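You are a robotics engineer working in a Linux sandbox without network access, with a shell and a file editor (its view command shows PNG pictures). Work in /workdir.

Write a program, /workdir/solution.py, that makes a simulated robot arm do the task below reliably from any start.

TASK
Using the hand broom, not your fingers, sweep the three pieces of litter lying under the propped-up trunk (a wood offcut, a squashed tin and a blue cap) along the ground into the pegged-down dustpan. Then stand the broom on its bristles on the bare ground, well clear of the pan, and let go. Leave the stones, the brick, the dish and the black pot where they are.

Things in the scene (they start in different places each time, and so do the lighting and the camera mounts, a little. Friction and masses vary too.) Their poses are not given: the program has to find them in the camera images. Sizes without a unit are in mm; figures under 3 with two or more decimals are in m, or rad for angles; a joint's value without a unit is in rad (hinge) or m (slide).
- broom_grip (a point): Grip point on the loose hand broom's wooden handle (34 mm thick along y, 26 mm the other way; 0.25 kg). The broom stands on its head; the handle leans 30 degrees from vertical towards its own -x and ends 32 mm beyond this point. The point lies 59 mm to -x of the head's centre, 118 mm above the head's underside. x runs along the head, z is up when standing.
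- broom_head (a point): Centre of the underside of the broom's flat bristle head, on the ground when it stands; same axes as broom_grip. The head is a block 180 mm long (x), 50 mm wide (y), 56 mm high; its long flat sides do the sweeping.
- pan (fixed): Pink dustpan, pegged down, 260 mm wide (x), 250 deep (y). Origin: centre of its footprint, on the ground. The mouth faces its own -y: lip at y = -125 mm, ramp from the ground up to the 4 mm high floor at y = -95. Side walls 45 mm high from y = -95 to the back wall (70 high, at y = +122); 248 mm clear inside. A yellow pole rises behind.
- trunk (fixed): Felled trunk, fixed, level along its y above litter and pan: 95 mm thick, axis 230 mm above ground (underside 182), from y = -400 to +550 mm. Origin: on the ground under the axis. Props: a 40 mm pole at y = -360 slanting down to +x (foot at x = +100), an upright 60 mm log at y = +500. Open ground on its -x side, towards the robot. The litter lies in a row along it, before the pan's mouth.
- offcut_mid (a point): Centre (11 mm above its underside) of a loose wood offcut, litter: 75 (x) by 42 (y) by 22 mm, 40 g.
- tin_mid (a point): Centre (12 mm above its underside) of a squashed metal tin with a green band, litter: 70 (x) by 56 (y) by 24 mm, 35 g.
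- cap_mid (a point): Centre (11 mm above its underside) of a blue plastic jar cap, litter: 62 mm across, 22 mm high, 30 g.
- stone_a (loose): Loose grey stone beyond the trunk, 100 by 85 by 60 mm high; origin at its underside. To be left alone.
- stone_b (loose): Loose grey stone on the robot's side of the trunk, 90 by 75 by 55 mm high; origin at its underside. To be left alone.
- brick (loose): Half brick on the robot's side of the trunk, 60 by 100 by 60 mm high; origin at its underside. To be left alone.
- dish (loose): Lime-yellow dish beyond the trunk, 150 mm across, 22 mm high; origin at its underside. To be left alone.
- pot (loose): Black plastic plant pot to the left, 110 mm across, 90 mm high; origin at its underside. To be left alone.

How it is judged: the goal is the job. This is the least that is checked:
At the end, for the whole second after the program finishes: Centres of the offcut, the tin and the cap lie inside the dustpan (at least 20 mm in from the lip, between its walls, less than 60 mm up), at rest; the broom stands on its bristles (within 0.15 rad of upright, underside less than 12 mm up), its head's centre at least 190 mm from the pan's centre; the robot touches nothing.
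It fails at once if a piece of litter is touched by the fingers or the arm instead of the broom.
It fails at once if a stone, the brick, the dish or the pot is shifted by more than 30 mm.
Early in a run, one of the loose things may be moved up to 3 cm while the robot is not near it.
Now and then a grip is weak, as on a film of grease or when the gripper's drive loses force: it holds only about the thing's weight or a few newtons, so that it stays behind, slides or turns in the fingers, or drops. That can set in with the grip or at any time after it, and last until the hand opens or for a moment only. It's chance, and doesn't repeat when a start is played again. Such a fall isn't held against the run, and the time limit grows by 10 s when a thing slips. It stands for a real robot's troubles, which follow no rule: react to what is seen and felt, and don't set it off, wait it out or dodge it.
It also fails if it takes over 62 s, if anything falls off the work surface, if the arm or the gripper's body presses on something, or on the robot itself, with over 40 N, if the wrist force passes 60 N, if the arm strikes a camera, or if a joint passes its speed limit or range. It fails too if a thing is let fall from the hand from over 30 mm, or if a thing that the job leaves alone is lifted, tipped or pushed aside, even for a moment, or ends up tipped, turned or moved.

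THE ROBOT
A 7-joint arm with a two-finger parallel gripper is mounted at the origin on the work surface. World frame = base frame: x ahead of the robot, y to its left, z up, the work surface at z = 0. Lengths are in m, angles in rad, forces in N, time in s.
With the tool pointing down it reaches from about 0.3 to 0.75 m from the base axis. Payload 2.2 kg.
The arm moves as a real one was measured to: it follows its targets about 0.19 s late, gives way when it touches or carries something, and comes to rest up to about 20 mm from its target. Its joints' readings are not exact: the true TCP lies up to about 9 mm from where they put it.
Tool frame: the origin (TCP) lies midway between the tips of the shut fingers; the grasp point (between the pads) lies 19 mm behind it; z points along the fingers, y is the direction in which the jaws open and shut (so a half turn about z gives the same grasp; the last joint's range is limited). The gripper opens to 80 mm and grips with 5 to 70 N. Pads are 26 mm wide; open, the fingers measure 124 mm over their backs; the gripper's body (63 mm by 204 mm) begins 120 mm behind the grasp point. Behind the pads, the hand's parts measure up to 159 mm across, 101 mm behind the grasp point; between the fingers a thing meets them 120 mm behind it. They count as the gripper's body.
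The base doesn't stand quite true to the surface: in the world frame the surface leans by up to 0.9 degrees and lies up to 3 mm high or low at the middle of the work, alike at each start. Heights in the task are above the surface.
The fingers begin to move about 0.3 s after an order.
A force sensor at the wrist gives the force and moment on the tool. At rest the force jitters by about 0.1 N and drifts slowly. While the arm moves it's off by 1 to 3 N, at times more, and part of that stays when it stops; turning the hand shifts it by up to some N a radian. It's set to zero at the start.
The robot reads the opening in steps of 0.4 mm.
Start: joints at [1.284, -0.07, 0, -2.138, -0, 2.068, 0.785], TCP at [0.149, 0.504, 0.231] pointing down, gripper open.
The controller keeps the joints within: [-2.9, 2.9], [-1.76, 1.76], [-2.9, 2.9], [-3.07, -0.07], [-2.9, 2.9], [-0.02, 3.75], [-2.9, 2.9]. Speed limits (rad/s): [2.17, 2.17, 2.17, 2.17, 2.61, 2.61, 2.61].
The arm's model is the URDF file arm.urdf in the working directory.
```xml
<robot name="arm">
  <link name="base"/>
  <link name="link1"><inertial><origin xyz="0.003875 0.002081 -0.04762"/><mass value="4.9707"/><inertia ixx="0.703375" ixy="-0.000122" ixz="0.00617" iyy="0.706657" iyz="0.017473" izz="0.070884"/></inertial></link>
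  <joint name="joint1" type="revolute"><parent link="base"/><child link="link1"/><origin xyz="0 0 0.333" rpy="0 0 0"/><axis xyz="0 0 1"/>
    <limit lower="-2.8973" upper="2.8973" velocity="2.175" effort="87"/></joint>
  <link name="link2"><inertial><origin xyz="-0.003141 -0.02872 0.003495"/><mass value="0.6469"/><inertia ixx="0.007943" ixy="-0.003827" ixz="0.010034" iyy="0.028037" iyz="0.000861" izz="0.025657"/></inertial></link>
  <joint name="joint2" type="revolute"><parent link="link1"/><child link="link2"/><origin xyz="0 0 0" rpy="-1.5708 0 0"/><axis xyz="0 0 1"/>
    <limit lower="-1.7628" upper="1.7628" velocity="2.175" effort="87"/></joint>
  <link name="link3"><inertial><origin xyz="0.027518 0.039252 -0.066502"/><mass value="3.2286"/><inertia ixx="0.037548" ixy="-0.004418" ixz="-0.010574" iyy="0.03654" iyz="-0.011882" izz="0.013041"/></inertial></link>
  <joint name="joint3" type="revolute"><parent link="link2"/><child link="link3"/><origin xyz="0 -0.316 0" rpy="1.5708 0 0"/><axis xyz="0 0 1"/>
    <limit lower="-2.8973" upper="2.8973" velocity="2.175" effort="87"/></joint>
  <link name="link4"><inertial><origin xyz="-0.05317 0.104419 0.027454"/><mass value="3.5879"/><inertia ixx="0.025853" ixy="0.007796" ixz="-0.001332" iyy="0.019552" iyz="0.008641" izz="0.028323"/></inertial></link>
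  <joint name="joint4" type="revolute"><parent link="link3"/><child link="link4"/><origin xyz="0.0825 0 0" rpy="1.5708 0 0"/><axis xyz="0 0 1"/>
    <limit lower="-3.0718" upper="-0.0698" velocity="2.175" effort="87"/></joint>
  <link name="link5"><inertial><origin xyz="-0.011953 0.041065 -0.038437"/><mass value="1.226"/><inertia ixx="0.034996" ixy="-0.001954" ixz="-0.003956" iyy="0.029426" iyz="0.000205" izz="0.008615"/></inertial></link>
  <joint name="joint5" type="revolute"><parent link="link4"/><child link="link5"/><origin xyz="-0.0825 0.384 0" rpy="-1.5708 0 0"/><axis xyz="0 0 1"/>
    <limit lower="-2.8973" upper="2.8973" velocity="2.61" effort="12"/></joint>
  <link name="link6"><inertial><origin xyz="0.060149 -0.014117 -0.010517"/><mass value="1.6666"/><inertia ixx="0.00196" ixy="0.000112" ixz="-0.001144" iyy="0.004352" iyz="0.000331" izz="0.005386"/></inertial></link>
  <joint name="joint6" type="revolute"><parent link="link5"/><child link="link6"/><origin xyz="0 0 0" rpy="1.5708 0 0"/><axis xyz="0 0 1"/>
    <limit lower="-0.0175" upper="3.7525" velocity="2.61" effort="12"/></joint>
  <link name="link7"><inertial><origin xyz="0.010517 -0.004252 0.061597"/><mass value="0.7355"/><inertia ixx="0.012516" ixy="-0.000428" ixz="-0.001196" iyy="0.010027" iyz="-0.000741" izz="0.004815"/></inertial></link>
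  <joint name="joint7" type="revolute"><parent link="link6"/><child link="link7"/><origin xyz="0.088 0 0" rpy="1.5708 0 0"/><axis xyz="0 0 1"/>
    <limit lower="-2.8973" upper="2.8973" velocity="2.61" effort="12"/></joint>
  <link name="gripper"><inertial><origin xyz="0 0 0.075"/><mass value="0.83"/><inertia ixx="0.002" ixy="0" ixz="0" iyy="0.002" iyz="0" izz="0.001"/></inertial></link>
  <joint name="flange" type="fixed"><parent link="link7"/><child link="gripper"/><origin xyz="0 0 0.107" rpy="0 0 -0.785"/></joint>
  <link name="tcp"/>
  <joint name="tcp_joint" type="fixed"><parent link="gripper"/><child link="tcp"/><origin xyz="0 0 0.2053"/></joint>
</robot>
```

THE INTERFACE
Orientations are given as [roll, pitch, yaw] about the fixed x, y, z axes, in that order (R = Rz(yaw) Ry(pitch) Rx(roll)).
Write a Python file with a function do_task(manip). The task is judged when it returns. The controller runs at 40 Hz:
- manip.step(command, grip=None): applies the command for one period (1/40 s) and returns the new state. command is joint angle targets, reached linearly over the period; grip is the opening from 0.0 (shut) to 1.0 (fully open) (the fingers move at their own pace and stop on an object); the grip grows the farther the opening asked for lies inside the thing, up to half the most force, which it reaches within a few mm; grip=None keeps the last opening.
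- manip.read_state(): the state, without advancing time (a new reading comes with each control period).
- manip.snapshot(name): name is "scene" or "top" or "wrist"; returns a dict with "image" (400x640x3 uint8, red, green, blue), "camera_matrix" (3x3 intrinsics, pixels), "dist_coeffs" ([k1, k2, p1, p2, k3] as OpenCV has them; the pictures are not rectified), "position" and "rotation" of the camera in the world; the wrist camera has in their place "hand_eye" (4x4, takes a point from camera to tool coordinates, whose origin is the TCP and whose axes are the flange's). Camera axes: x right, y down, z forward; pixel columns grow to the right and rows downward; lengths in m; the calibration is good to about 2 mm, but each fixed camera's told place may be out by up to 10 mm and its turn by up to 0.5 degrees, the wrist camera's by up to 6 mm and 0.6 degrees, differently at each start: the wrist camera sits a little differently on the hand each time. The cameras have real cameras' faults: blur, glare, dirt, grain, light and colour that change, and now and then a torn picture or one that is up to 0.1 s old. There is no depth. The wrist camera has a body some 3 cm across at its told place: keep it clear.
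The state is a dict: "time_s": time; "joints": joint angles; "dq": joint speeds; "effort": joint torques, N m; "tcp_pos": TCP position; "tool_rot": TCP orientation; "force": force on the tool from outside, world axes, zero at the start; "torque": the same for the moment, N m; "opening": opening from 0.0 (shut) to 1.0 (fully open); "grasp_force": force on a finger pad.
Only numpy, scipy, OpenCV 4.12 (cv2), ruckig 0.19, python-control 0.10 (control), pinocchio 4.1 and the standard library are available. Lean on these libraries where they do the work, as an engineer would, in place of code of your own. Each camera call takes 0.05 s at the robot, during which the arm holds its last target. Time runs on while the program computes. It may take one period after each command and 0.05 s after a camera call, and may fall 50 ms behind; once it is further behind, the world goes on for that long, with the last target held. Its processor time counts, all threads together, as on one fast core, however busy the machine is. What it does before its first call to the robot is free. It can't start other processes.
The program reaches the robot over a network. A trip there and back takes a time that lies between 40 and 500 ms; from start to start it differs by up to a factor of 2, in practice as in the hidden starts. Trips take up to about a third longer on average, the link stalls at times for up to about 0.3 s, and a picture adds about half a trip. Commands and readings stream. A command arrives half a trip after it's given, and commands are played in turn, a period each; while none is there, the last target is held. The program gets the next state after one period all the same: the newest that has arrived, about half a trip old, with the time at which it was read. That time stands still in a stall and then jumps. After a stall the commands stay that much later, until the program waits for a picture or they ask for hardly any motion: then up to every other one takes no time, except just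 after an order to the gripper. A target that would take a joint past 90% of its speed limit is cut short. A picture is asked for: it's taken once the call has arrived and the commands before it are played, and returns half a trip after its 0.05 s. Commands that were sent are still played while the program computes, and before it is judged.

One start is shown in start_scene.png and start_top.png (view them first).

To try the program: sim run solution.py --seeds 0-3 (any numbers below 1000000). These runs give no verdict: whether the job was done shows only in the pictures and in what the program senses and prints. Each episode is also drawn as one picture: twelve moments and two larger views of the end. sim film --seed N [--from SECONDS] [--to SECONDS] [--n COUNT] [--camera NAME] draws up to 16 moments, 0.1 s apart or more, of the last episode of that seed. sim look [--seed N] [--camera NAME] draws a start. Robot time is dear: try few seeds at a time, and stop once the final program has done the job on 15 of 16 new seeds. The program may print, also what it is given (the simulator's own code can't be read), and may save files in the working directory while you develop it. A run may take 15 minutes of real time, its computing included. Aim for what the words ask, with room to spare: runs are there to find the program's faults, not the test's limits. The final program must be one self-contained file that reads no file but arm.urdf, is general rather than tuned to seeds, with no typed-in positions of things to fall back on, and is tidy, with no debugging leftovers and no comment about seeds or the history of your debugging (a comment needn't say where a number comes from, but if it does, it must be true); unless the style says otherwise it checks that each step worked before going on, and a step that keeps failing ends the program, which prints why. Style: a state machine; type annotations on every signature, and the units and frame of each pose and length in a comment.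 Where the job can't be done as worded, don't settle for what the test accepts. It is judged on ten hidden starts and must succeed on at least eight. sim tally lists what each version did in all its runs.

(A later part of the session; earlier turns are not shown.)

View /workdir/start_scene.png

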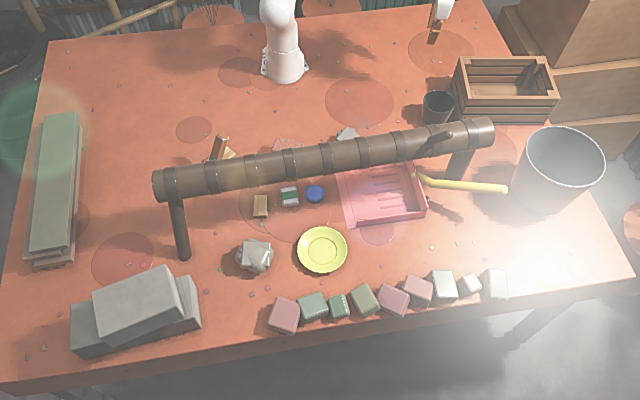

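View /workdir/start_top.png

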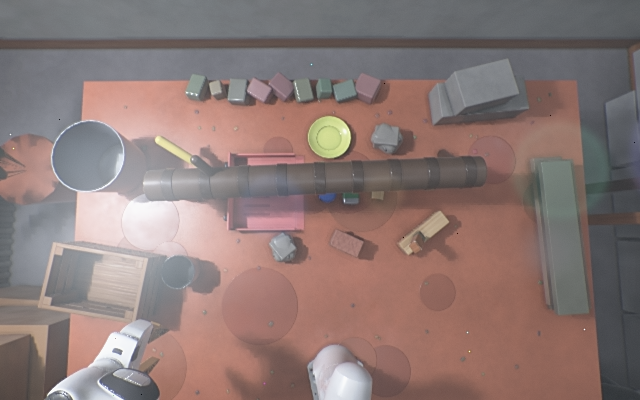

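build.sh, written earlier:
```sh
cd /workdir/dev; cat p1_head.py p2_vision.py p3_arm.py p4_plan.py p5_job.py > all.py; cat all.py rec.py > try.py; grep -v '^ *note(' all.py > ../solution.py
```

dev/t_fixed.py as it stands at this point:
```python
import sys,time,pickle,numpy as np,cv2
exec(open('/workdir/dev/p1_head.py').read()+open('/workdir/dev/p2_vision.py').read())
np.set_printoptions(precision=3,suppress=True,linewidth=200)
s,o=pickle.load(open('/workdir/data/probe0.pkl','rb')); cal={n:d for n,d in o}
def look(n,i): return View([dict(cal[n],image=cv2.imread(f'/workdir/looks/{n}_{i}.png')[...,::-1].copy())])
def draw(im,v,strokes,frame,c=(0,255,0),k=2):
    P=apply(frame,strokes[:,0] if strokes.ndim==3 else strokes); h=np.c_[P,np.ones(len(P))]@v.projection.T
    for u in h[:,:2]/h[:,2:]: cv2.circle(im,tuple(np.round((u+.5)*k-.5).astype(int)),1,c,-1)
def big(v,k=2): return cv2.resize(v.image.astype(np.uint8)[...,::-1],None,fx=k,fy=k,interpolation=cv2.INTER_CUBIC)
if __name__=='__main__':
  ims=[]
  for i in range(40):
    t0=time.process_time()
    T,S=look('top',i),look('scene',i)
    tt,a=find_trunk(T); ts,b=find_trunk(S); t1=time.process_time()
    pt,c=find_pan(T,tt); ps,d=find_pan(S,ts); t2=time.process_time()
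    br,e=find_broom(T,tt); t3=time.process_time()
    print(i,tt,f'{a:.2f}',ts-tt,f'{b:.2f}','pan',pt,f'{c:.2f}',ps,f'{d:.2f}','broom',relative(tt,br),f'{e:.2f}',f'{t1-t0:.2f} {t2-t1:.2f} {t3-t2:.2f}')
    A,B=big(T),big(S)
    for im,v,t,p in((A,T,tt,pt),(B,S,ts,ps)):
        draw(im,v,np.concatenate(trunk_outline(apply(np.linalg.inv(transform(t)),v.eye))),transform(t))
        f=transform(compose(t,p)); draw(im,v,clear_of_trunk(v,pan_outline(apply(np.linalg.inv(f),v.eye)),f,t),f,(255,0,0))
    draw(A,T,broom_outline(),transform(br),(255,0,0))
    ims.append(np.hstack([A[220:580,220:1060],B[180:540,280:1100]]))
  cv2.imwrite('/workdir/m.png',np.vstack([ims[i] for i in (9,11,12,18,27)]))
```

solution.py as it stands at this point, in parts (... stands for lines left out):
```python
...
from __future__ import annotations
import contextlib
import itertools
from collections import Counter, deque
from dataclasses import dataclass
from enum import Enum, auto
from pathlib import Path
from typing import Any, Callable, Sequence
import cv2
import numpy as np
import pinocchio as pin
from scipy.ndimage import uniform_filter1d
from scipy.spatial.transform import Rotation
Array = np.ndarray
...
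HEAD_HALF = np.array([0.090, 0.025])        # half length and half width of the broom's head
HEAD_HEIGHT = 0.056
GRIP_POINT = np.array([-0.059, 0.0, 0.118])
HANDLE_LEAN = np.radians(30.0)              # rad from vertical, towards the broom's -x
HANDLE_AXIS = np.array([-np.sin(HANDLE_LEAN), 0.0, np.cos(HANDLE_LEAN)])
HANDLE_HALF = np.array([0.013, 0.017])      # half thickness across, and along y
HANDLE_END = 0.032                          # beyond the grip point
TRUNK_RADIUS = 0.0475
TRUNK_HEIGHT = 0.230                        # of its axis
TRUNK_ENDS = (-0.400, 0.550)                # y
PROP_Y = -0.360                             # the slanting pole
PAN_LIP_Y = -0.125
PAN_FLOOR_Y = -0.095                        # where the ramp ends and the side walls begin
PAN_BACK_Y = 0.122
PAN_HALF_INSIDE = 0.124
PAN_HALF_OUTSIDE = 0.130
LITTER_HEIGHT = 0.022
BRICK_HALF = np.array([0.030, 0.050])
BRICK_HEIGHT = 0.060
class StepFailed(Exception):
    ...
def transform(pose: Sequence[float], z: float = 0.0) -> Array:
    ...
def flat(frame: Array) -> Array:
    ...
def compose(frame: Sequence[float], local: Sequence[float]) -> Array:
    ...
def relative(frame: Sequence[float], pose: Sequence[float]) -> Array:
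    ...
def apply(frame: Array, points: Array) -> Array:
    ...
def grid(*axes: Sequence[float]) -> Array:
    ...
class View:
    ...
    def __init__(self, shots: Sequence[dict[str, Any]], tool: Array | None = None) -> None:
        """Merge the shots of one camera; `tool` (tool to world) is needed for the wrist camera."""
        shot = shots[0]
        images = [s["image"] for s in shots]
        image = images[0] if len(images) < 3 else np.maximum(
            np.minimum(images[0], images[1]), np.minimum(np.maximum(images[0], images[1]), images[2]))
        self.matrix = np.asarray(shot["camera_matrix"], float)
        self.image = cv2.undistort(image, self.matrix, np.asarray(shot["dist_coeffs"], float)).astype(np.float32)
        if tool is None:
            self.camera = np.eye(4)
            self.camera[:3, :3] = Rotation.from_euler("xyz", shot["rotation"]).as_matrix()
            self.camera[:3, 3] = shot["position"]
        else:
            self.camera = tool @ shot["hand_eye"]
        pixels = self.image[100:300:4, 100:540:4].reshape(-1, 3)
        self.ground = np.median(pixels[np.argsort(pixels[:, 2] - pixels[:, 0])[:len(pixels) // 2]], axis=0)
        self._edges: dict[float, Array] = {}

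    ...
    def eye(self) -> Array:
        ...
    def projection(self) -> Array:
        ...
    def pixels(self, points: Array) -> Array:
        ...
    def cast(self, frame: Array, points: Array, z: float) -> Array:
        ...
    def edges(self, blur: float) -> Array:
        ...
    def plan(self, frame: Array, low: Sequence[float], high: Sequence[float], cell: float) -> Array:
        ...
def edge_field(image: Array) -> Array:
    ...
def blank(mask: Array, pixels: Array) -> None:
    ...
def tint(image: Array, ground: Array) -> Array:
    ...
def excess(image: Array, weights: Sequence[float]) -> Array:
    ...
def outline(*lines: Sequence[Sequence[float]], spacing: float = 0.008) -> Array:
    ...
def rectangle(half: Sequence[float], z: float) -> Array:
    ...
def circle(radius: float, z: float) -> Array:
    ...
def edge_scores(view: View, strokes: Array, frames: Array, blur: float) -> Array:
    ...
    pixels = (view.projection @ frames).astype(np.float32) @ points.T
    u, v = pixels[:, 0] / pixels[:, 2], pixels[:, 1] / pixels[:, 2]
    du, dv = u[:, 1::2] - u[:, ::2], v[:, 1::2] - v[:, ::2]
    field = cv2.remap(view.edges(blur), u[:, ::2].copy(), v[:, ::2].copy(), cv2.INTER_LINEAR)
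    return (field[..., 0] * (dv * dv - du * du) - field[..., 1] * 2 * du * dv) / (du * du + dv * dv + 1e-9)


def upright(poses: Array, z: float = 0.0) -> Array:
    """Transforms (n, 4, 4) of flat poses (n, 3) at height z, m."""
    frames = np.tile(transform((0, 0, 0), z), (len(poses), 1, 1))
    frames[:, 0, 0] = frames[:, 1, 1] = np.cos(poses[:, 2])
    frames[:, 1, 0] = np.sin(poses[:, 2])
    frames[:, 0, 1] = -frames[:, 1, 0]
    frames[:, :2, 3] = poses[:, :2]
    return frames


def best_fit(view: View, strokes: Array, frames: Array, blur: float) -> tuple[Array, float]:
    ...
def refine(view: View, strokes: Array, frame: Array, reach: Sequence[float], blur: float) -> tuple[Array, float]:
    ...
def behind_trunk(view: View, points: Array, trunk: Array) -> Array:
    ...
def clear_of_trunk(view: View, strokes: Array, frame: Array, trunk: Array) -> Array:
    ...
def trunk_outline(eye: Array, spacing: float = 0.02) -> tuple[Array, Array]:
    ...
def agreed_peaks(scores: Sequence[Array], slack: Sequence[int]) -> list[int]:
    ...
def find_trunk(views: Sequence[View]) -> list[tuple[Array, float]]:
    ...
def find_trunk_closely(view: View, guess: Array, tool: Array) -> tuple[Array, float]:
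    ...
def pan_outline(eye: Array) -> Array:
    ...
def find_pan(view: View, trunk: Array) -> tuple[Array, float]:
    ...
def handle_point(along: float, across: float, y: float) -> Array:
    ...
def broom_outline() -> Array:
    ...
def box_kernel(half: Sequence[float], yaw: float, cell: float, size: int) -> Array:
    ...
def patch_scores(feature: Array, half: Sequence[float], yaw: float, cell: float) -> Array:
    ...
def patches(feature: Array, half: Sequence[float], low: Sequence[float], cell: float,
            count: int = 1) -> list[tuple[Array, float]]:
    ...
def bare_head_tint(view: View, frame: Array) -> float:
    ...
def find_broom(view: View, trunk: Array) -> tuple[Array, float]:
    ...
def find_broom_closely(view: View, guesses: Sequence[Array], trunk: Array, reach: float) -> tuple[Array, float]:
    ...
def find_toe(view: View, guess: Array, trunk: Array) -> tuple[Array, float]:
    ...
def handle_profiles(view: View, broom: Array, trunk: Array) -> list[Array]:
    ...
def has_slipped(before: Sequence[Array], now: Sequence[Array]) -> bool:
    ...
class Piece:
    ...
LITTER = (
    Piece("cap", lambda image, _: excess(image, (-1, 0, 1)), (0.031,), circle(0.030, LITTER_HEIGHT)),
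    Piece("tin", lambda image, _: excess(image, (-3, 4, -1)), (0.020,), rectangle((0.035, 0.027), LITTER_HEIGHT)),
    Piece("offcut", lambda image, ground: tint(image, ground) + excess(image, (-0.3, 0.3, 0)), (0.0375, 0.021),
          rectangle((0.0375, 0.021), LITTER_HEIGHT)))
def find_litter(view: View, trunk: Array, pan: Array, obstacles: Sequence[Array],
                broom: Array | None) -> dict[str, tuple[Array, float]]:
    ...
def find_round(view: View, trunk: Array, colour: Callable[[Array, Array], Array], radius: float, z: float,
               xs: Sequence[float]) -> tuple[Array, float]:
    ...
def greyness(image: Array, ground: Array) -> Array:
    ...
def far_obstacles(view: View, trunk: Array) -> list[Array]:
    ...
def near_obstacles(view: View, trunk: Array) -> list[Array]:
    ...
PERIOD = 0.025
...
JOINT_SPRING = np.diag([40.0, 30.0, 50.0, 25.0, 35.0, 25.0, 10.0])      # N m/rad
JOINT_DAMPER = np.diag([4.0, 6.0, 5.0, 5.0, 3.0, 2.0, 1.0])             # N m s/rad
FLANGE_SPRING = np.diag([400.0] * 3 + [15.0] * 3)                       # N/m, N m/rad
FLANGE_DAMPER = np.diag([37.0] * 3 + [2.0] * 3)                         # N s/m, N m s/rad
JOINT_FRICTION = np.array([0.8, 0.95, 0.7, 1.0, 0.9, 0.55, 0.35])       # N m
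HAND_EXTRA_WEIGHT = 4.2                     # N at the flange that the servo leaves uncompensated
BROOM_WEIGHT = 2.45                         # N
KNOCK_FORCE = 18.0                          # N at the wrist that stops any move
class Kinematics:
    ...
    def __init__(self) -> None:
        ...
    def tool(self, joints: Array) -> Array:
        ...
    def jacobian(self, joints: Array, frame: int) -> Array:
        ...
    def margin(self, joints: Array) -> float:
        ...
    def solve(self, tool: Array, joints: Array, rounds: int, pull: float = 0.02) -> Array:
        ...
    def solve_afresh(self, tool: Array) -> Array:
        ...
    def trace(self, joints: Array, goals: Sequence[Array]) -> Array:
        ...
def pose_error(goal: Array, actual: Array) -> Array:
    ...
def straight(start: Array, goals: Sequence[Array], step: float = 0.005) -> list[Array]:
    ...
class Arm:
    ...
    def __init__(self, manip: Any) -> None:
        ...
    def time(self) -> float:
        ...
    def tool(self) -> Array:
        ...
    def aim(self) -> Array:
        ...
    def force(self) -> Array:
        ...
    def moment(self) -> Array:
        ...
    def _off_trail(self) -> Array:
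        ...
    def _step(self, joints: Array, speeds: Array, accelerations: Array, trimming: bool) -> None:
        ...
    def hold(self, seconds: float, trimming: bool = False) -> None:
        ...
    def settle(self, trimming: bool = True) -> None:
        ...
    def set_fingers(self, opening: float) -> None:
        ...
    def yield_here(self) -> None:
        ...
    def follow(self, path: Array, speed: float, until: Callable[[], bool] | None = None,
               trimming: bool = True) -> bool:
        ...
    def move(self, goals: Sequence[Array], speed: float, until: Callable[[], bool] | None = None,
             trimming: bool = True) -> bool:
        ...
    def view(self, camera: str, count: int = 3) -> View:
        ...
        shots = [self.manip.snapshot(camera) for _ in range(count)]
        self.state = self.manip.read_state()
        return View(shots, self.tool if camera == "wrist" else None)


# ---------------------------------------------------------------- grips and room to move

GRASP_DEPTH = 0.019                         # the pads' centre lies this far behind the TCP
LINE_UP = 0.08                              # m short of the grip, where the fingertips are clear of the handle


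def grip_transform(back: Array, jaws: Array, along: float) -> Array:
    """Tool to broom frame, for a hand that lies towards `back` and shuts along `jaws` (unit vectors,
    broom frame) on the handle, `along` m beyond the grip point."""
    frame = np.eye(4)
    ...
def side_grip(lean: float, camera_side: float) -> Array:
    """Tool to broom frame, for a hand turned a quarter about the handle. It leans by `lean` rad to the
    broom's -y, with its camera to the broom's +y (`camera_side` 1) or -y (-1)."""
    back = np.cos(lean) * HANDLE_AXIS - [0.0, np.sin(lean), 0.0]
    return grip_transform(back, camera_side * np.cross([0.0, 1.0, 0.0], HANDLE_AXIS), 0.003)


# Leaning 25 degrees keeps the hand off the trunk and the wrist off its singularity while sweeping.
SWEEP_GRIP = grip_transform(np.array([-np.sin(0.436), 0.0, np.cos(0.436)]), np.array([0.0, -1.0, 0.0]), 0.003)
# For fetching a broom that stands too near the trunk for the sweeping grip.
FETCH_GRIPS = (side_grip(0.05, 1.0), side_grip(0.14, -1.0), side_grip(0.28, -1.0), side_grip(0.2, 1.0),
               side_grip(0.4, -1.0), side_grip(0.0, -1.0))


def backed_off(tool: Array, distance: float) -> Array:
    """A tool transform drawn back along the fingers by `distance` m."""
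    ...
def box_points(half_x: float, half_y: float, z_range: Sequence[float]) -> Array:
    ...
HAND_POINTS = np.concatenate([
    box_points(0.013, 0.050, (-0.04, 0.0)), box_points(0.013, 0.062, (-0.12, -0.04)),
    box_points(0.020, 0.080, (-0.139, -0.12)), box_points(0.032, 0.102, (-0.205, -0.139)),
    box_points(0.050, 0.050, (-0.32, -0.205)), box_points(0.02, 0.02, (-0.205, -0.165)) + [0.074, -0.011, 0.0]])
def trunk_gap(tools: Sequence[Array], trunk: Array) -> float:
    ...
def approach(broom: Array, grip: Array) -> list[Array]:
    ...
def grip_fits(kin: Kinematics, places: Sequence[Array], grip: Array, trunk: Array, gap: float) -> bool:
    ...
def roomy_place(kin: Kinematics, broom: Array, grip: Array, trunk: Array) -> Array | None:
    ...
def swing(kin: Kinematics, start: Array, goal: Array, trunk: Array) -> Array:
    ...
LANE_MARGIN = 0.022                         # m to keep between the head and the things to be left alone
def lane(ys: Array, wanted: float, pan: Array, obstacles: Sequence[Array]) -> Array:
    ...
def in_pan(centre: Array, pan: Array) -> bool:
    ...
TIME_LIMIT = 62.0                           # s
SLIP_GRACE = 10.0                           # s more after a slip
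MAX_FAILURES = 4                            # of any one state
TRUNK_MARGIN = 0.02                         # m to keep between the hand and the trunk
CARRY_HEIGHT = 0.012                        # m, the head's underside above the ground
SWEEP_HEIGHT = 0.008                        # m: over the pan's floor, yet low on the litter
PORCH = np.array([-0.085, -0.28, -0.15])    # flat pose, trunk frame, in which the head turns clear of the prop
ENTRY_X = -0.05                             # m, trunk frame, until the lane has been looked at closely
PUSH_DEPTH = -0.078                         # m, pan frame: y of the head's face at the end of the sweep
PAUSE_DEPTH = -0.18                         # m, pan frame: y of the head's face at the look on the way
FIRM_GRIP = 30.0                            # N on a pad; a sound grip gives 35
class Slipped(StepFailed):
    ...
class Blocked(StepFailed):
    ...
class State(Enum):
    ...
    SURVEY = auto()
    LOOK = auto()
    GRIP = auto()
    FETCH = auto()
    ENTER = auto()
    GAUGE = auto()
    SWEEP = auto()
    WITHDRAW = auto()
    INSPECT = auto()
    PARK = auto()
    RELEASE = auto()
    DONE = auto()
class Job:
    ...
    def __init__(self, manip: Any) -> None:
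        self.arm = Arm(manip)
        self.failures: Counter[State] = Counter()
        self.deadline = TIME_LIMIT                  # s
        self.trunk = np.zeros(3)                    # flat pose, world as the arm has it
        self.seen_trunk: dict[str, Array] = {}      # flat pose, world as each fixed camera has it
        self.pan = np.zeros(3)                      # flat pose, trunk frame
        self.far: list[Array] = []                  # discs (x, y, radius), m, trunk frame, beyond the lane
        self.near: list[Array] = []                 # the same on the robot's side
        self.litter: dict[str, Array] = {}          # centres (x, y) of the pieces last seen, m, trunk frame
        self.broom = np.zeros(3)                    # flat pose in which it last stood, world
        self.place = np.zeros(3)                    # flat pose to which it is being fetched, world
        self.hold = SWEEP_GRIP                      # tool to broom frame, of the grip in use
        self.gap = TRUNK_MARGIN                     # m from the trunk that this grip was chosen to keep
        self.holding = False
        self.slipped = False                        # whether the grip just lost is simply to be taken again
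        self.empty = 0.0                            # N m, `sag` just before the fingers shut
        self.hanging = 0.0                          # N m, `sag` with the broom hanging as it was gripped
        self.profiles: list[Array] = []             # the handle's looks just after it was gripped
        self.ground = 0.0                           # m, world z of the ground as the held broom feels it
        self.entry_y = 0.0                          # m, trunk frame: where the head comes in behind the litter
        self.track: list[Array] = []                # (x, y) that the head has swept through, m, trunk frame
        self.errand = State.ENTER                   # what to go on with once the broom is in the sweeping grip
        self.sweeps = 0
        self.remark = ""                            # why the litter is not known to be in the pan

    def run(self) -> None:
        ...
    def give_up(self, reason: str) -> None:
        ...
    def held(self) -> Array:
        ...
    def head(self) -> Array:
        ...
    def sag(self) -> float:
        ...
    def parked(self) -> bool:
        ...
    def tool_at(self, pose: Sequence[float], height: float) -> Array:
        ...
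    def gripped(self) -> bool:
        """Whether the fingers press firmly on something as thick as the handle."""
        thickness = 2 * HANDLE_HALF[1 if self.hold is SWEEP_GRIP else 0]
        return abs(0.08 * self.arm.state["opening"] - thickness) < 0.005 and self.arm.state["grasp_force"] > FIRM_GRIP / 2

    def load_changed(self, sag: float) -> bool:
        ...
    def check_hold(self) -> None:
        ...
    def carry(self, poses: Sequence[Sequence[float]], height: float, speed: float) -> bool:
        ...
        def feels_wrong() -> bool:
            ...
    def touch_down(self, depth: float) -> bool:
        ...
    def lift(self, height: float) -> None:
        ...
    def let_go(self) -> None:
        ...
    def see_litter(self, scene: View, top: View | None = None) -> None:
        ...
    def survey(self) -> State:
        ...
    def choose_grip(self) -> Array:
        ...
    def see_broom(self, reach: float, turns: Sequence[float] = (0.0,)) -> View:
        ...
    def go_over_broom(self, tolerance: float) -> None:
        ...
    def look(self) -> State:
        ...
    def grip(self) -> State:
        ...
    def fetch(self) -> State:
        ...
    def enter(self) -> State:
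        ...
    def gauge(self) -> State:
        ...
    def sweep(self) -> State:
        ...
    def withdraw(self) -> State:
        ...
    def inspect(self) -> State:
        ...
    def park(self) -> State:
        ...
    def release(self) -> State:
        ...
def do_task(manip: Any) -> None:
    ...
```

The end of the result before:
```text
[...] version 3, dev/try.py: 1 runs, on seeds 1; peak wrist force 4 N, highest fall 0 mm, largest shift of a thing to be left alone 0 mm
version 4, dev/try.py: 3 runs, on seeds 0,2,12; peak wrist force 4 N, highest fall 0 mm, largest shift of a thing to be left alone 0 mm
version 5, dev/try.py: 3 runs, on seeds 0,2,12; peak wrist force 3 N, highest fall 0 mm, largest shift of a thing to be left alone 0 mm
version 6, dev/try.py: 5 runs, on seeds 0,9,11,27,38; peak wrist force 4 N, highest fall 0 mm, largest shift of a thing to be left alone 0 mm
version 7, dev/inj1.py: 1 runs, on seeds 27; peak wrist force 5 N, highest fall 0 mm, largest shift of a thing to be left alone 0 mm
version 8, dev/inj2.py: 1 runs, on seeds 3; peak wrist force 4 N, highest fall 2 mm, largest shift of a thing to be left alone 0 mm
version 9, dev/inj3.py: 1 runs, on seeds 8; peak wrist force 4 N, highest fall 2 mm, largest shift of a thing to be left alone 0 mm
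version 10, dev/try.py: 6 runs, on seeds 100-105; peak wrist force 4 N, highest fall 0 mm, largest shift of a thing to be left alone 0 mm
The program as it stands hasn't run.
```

```bash
cd /workdir && python3 - <<'E'
def sub(f,a,b):
    s=open(f).read(); assert s.count(a)==1,(f,a,s.count(a)); open(f,'w').write(s.replace(a,b))
sub('dev/p5_job.py','''        return abs(0.08 * self.arm.state["opening"] - thickness) < 0.005 and self.arm.state["grasp_force"] > FIRM_GRIP / 2
''','''        opening = FULL_OPENING * self.arm.state["opening"]
        return abs(opening - thickness) < 0.005 and self.arm.state["grasp_force"] > FIRM_GRIP / 2
''')
sub('dev/p5_job.py','''        self.holding = False
        self.slipped''','''        self.holding = False                        # whether the fingers have shut on the handle
        self.slipped''')
sub('dev/p5_job.py','''        self.sweeps = 0
''','''        self.sweeps = 0                             # how often the lane has been swept from end to end
''')
sub('dev/p4_plan.py','''GRASP_DEPTH = 0.019                         # the pads' centre lies this far behind the TCP
''','''FULL_OPENING = 0.080                        # m between the pads
GRASP_DEPTH = 0.019                         # m from the TCP back to the pads' centre
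''')
sub('dev/p4_plan.py','''# Leaning 25 degrees keeps the hand off the trunk and the wrist off its singularity while sweeping.
SWEEP_GRIP = grip_transform(np.array([-np.sin(0.436), 0.0, np.cos(0.436)]), np.array([0.0, -1.0, 0.0]), 0.003)
''','''SWEEP_LEAN = np.radians(25.0)               # rad: keeps the hand off the trunk and the wrist off its singularity
SWEEP_GRIP = grip_transform(np.array([-np.sin(SWEEP_LEAN), 0, np.cos(SWEEP_LEAN)]), np.array([0.0, -1.0, 0.0]), 0.003)
''')
sub('dev/p2_vision.py','''        """Merge the shots of one camera; `tool` (tool to world) is needed for the wrist camera."""''','''        """Take one shot, or the median of three; `tool` (tool to world) is needed for the wrist camera."""''')
sub('dev/p2_vision.py','''        pixels = self.image[100:300:4''','''        # The ground's colour: the median of the redder half of the picture's middle.
        pixels = self.image[100:300:4''')
sub('dev/p2_vision.py','''def upright(poses: Array, z: float = 0.0) -> Array:
    """Transforms (n, 4, 4) of flat poses (n, 3) at height z, m."""
    frames = np.tile(transform((0, 0, 0), z), (len(poses), 1, 1))''','''def upright(poses: Array) -> Array:
    """Transforms (n, 4, 4) of flat poses (n, 3)."""
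    frames = np.tile(np.eye(4), (len(poses), 1, 1))''')
E
grep -n "upright(.*, *[0-9A-Za-z_.]*)$" dev/p*.py | head; sh dev/build.sh; awk 'length>120' solution.py; python3 -m pyflakes solution.py; wc -l solution.py; sed -n 330,352p solution.py; sim run solution.py --seeds 200-203
```

```text
dev/p2_vision.py:246:    frame, _ = best_fit(view, strokes, under @ upright(poses), 1.0)
dev/p2_vision.py:442:                frame, score = best_fit(view, strokes, under @ transform((*pose[:2], 0)) @ upright(turns), 0.0)
dev/p2_vision.py:482:    frame, _ = best_fit(view, strokes, transform(trunk) @ upright(poses), 1.0)
dev/probe1.py:280:    frame, _ = best_fit(view, strokes, under @ upright(poses), 1.0)
1309 solution.py
    frame, score = refine(view, strokes, frame, (0.006, 0.006, 0.06), 1.0)
    return relative(trunk, flat(frame)), score


def handle_point(along: float, across: float, y: float) -> Array:
    """A point of the handle (m, broom frame), `along` its axis from the grip point."""
    normal = np.array([HANDLE_AXIS[2], 0.0, -HANDLE_AXIS[0]])
    return GRIP_POINT + along * HANDLE_AXIS + across * normal + [0.0, y, 0.0]


def broom_outline() -> Array:
    """Strokes of the top of the broom's head and of its handle, broom frame."""
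    end = [handle_point(HANDLE_END, x, y) for x, y, _ in rectangle(HANDLE_HALF, 0.0)]
    sides = [[handle_point(along, HANDLE_HALF[0], y) for along in (-0.05, HANDLE_END)]
             for y in (-HANDLE_HALF[1], HANDLE_HALF[1])]
    return np.concatenate([outline(rectangle(HEAD_HALF, HEAD_HEIGHT), *sides, spacing=0.006),
                           outline(end, spacing=0.004)])


def box_kernel(half: Sequence[float], yaw: float, cell: float, size: int) -> Array:
    """Averaging kernel, `size` pixels a side, over a turned rectangle (m); one half size gives a disc."""
    x, y = (np.mgrid[:size, :size][::-1] - size // 2) * cell
    along, across = x * np.cos(yaw) + y * np.sin(yaw), y * np.cos(yaw) - x * np.sin(yaw)
seed 200: ran (34.46 s, 0.47 s of it while the program computed)
  peaks (forces smoothed over 0.04 s; joint_speed as a share of its limit): {'wrist_N': 3.1, 'joint_speed': 0.48}
  printed:
    Done: the litter is in the pan and the broom stands.
seed 201: ran (33.12 s, 0.47 s of it while the program computed)
  peaks (forces smoothed over 0.04 s; joint_speed as a share of its limit): {'wrist_N': 3.51, 'joint_speed': 0.49}
  printed:
    Done: the litter is in the pan and the broom stands.
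seed 202: ran (60.16 s, 0.5 s of it while the program computed)
  peaks (forces smoothed over 0.04 s; joint_speed as a share of its limit): {'wrist_N': 4.1, 'joint_speed': 0.7}
  printed:
    38.8 s: SWEEP failed: the handle has moved in the fingers
    42.9 s: GRIP failed: the broom is not seen standing
    47.8 s: GRIP failed: the broom is not seen standing
    52.7 s: GRIP failed: the broom is not seen standing
    56.2 s: LOOK failed: the broom is not seen standing
    58.8 s: GRIP failed: the broom is not seen standing
    Giving up: GRIP keeps failing (the broom is not seen standing).
seed 203: ran (49.55 s, 0.47 s of it while the program computed)
  peaks (forces smoothed over 0.04 s; joint_speed as a share of its limit): {'wrist_N': 5.15, 'joint_speed': 0.7}
  printed:
    30.8 s: SWEEP failed: the handle has moved in the fingers
    41.1 s: SWEEP failed: the handle has moved in the fingers
    45.1 s: GRIP failed: the broom is not seen standing
    48.2 s: LOOK failed: no grip fits where the broom stands
    48.2 s: LOOK failed: no grip fits where the broom stands
    48.2 s: LOOK failed: no grip fits where the broom stands
    48.2 s: LOOK failed: no grip fits where the broom stands
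    Giving up: LOOK keeps failing (no grip fits where the broom stands).
seed 200 drawn, picture: /workdir/pics/film_31_200.png
seed 201 drawn, picture: /workdir/pics/film_31_201.png
seed 202 drawn, picture: /workdir/pics/film_31_202.png
seed 203 drawn, picture: /workdir/pics/film_31_203.png
4 run
```

View /workdir/pics/film_31_202.png

View /workdir/pics/film_31_203.png

```bash
cd /workdir; cat dev/rec.py; cat dev/v4.py; cat dev/t_slip.py; ls data | tail -40
```

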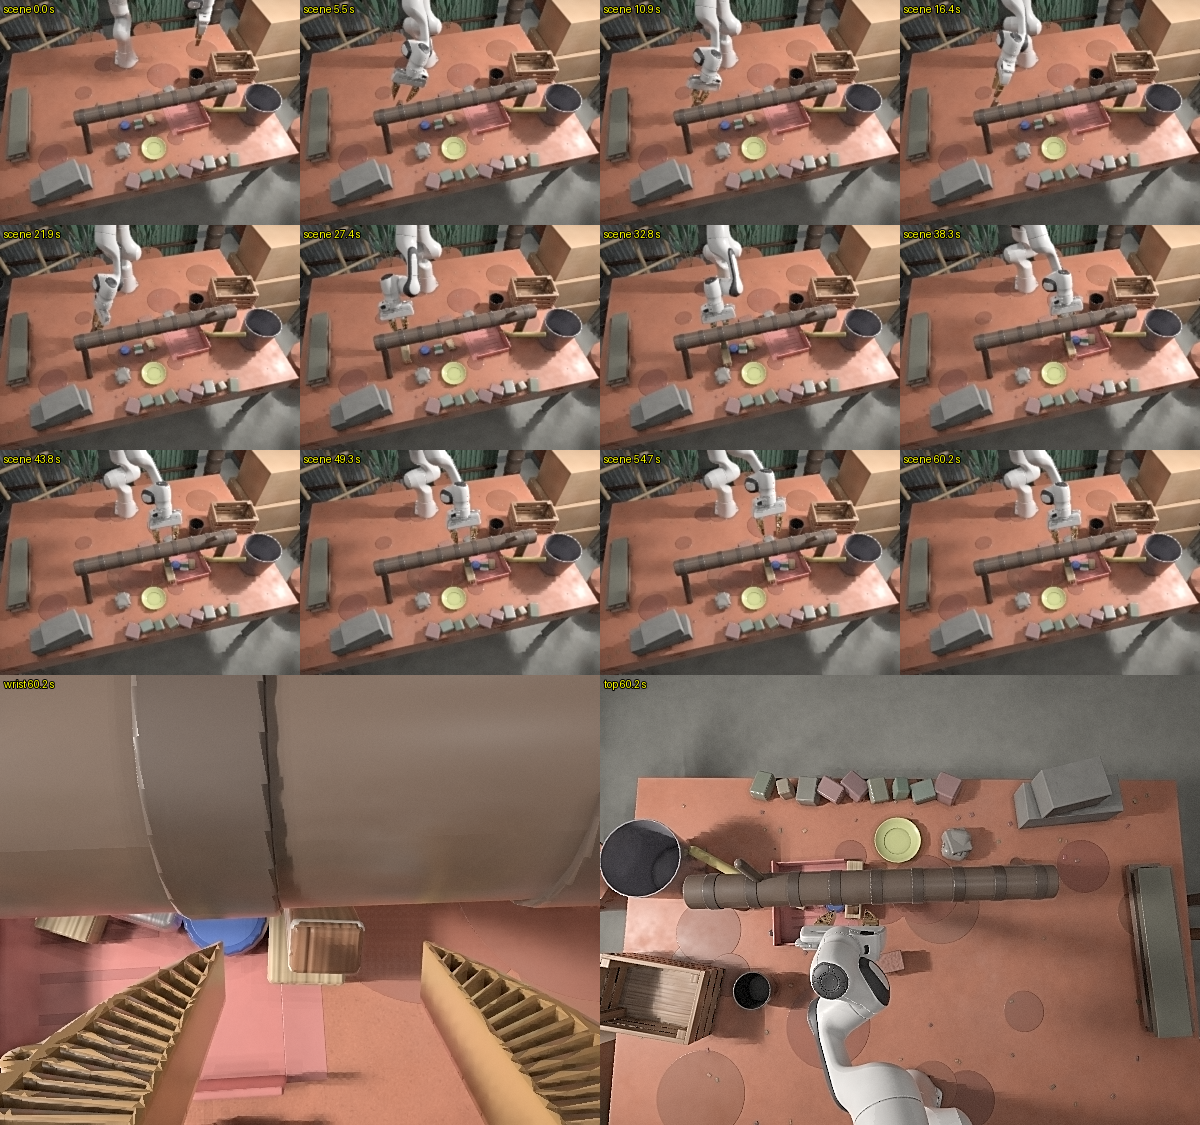

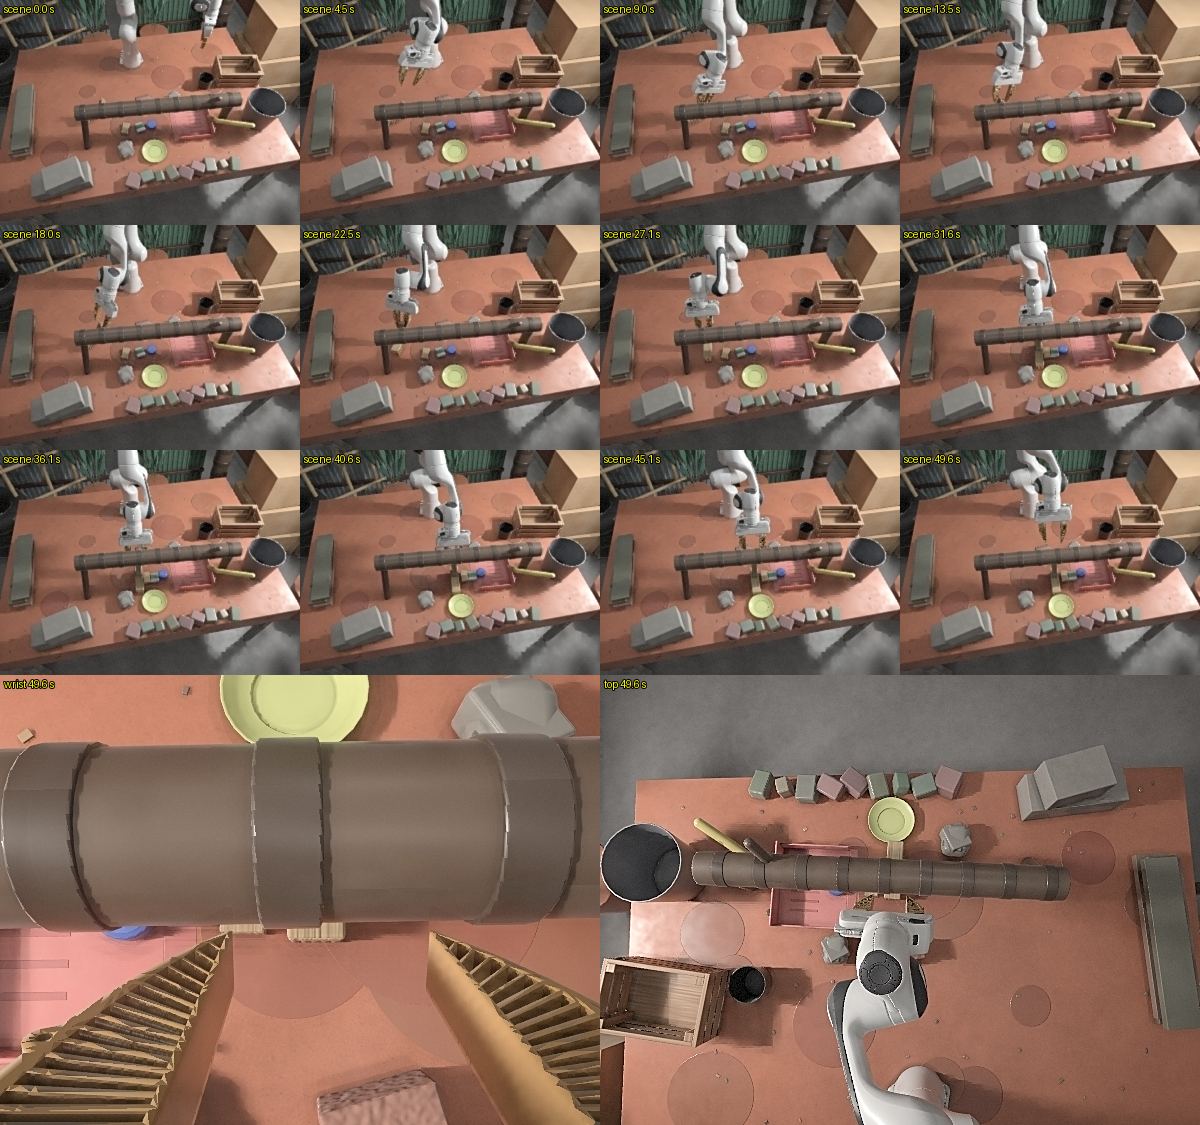

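```text

# ---- development recorder
import pickle as _pickle, time as _time, traceback as _tb
class _Rec:
    def __init__(s,m): s.m=m; s.log=[]; s.shots=[]; s.arm=None; s.notes=[]
    def read_state(s): return s.m.read_state()
    def step(s,c,grip=None):
        st=s.m.step(c,grip); a=_ARM[0]; s.log.append((np.array(c),grip,st,a.target.copy(),a.trim.copy())); return st
    def snapshot(s,n):
        d=s.m.snapshot(n); s.shots.append((n,d,s.m.read_state(),len(s.log))); return d
_ARM=[None]; _NOTES=[]
_init=Arm.__init__
def _i(self,m): _init(self,m); _ARM[0]=self
Arm.__init__=_i
np.set_printoptions(precision=3,suppress=True,linewidth=200)
def note(*a):
    _NOTES.append((_ARM[0].time,len(_ARM[0].manip.shots),a)); print(f'{_ARM[0].time:5.1f}',*[f'{x:.3f}' if isinstance(x,float) else x for x in a])
_do=do_task
def do_task(manip):
    r=_Rec(manip)
    try: _do(r)
    except Exception: print(_tb.format_exc())
    name=f'/workdir/data/run_{int(_time.time()*1000)%10**9}.pkl'; print(name)
    _pickle.dump((r.log,r.shots,_NOTES),open(name,'wb'))
# wrist pictures between two times with slip measures, and signals
import sys,glob,os
from t_kin import *
import pickle
import matplotlib; matplotlib.use('Agg'); import matplotlib.pyplot as plt
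log,shots,notes=pickle.load(open(f'/workdir/data/run_{sys.argv[1]}.pkl','rb')); k=Kinematics(); t0,t1=map(float,sys.argv[2:4])
W=[];last=-1
for n,d,s,i in shots:
    if n=='wrist' and t0<s['time_s']<t1 and i!=last:
        im=d['image'][:,120:560,::-1].copy(); cv2.putText(im,f"{s['time_s']:.1f}",(5,25),0,.8,(255,0,0),2); W.append(im); last=i
W+= [W[0]*0]*(-len(W)%4)
cv2.imwrite('/workdir/m.png',np.vstack([np.hstack(W[i:i+4]) for i in range(0,len(W),4)]))
log=[l for l in log if t0<l[2]['time_s']<t1]
t=np.array([l[2]['time_s'] for l in log]); G=np.linalg.inv(SWEEP_GRIP)
A=np.array([k.tool(l[2]['joints'])@G for l in log]); R=np.array([k.tool(l[3])@G for l in log])
fig,ax=plt.subplots(4,1,figsize=(16,10),sharex=True)
ax[0].plot(t,A[:,2,3]*1e3,t,R[:,2,3]*1e3); ax[0].set_ylim(-10,25)
ax[1].plot(t,[l[2]['force'] for l in log]); ax[2].plot(t,[l[2]['torque']@a[:3,:3] for l,a in zip(log,A)]); ax[3].plot(t,[l[2]['grasp_force'] for l in log],'k');ax[3].plot(t,[l[2]['opening']*80 for l in log],'r')
for a in ax: a.grid()
plt.tight_layout(); plt.savefig('/workdir/m2.png',dpi=85)
import sys,glob
from t_kin import *
import pickle
k=Kinematics(); GR=(SWEEP_GRIP,*FETCH_GRIPS)
for f in sorted(glob.glob('/workdir/data/run_*'))[4:]:
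    log,shots,notes=pickle.load(open(f,'rb')); out=[]; ref=None; trunk=None; ni=0; last=None; hang=None
    for si,(n,d,s,li) in enumerate(shots):
        while ni<len(notes) and notes[ni][1]<=si:
            a=notes[ni][2]; ni+=1
            if a[0]=='survey': trunk=(a[1]+a[3])/2
            if a[0]=='trunk closely' and a[2]>.2: trunk=compose(trunk,a[1])
            if a[0]=='toe' and a[2]>.2: trunk=compose(trunk,(*-a[1][:2],0))
            if a[0]=='grip': hold=GR[a[1]]
            if a[0]=='shut': ref='next'; hang=None; i0=max(i for i in range(li) if log[i][1]>.5); empty=np.mean([l[2]['torque'] for l in log[i0-5:i0+1]],0)@(k.tool(log[i0][2]['joints'])@np.linalg.inv(hold))[:3,1]
            if a==('>','RELEASE'): ref=None
        if n!='wrist' or ref is None or li==last: continue
        last=li; tool=k.tool(s['joints']); B=tool@np.linalg.inv(hold)
        if isinstance(ref,str): ref=handle_profiles(View([x[1] for x in shots[si:si+3]],tool),B,trunk); out.append('|'); continue
        p=handle_profiles(View([d],tool),B,trunk); sag=np.mean([l[2]['torque'] for l in log[li-6:li]],0)@B[:3,1]
        if hang is None: hang=sag; out.append(f'[{sag-empty:.2f}]')
        out.append(f"{'SLIP@%.0f'%s['time_s'] if has_slipped(ref,p) else ''}.")
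    print(f[-13:-4],*out)
cal.pkl
probe0.pkl
probe1_1799221713481.pkl
probe1_1799221724955.pkl
probe1_1799221735066.pkl
probe1_1799221745657.pkl
probe1_1799221753106.pkl
run_222166505.pkl
run_222466036.pkl
run_222500605.pkl
run_222515538.pkl
run_222710668.pkl
run_222755351.pkl
run_222787504.pkl
run_223036881.pkl
run_223072593.pkl
run_223126605.pkl
run_223194547.pkl
run_223282209.pkl
run_223716497.pkl
run_223789874.pkl
run_223934857.pkl
run_223935151.pkl
run_223935156.pkl
run_223960796.pkl
run_223979315.pkl
run_223993683.pkl
```

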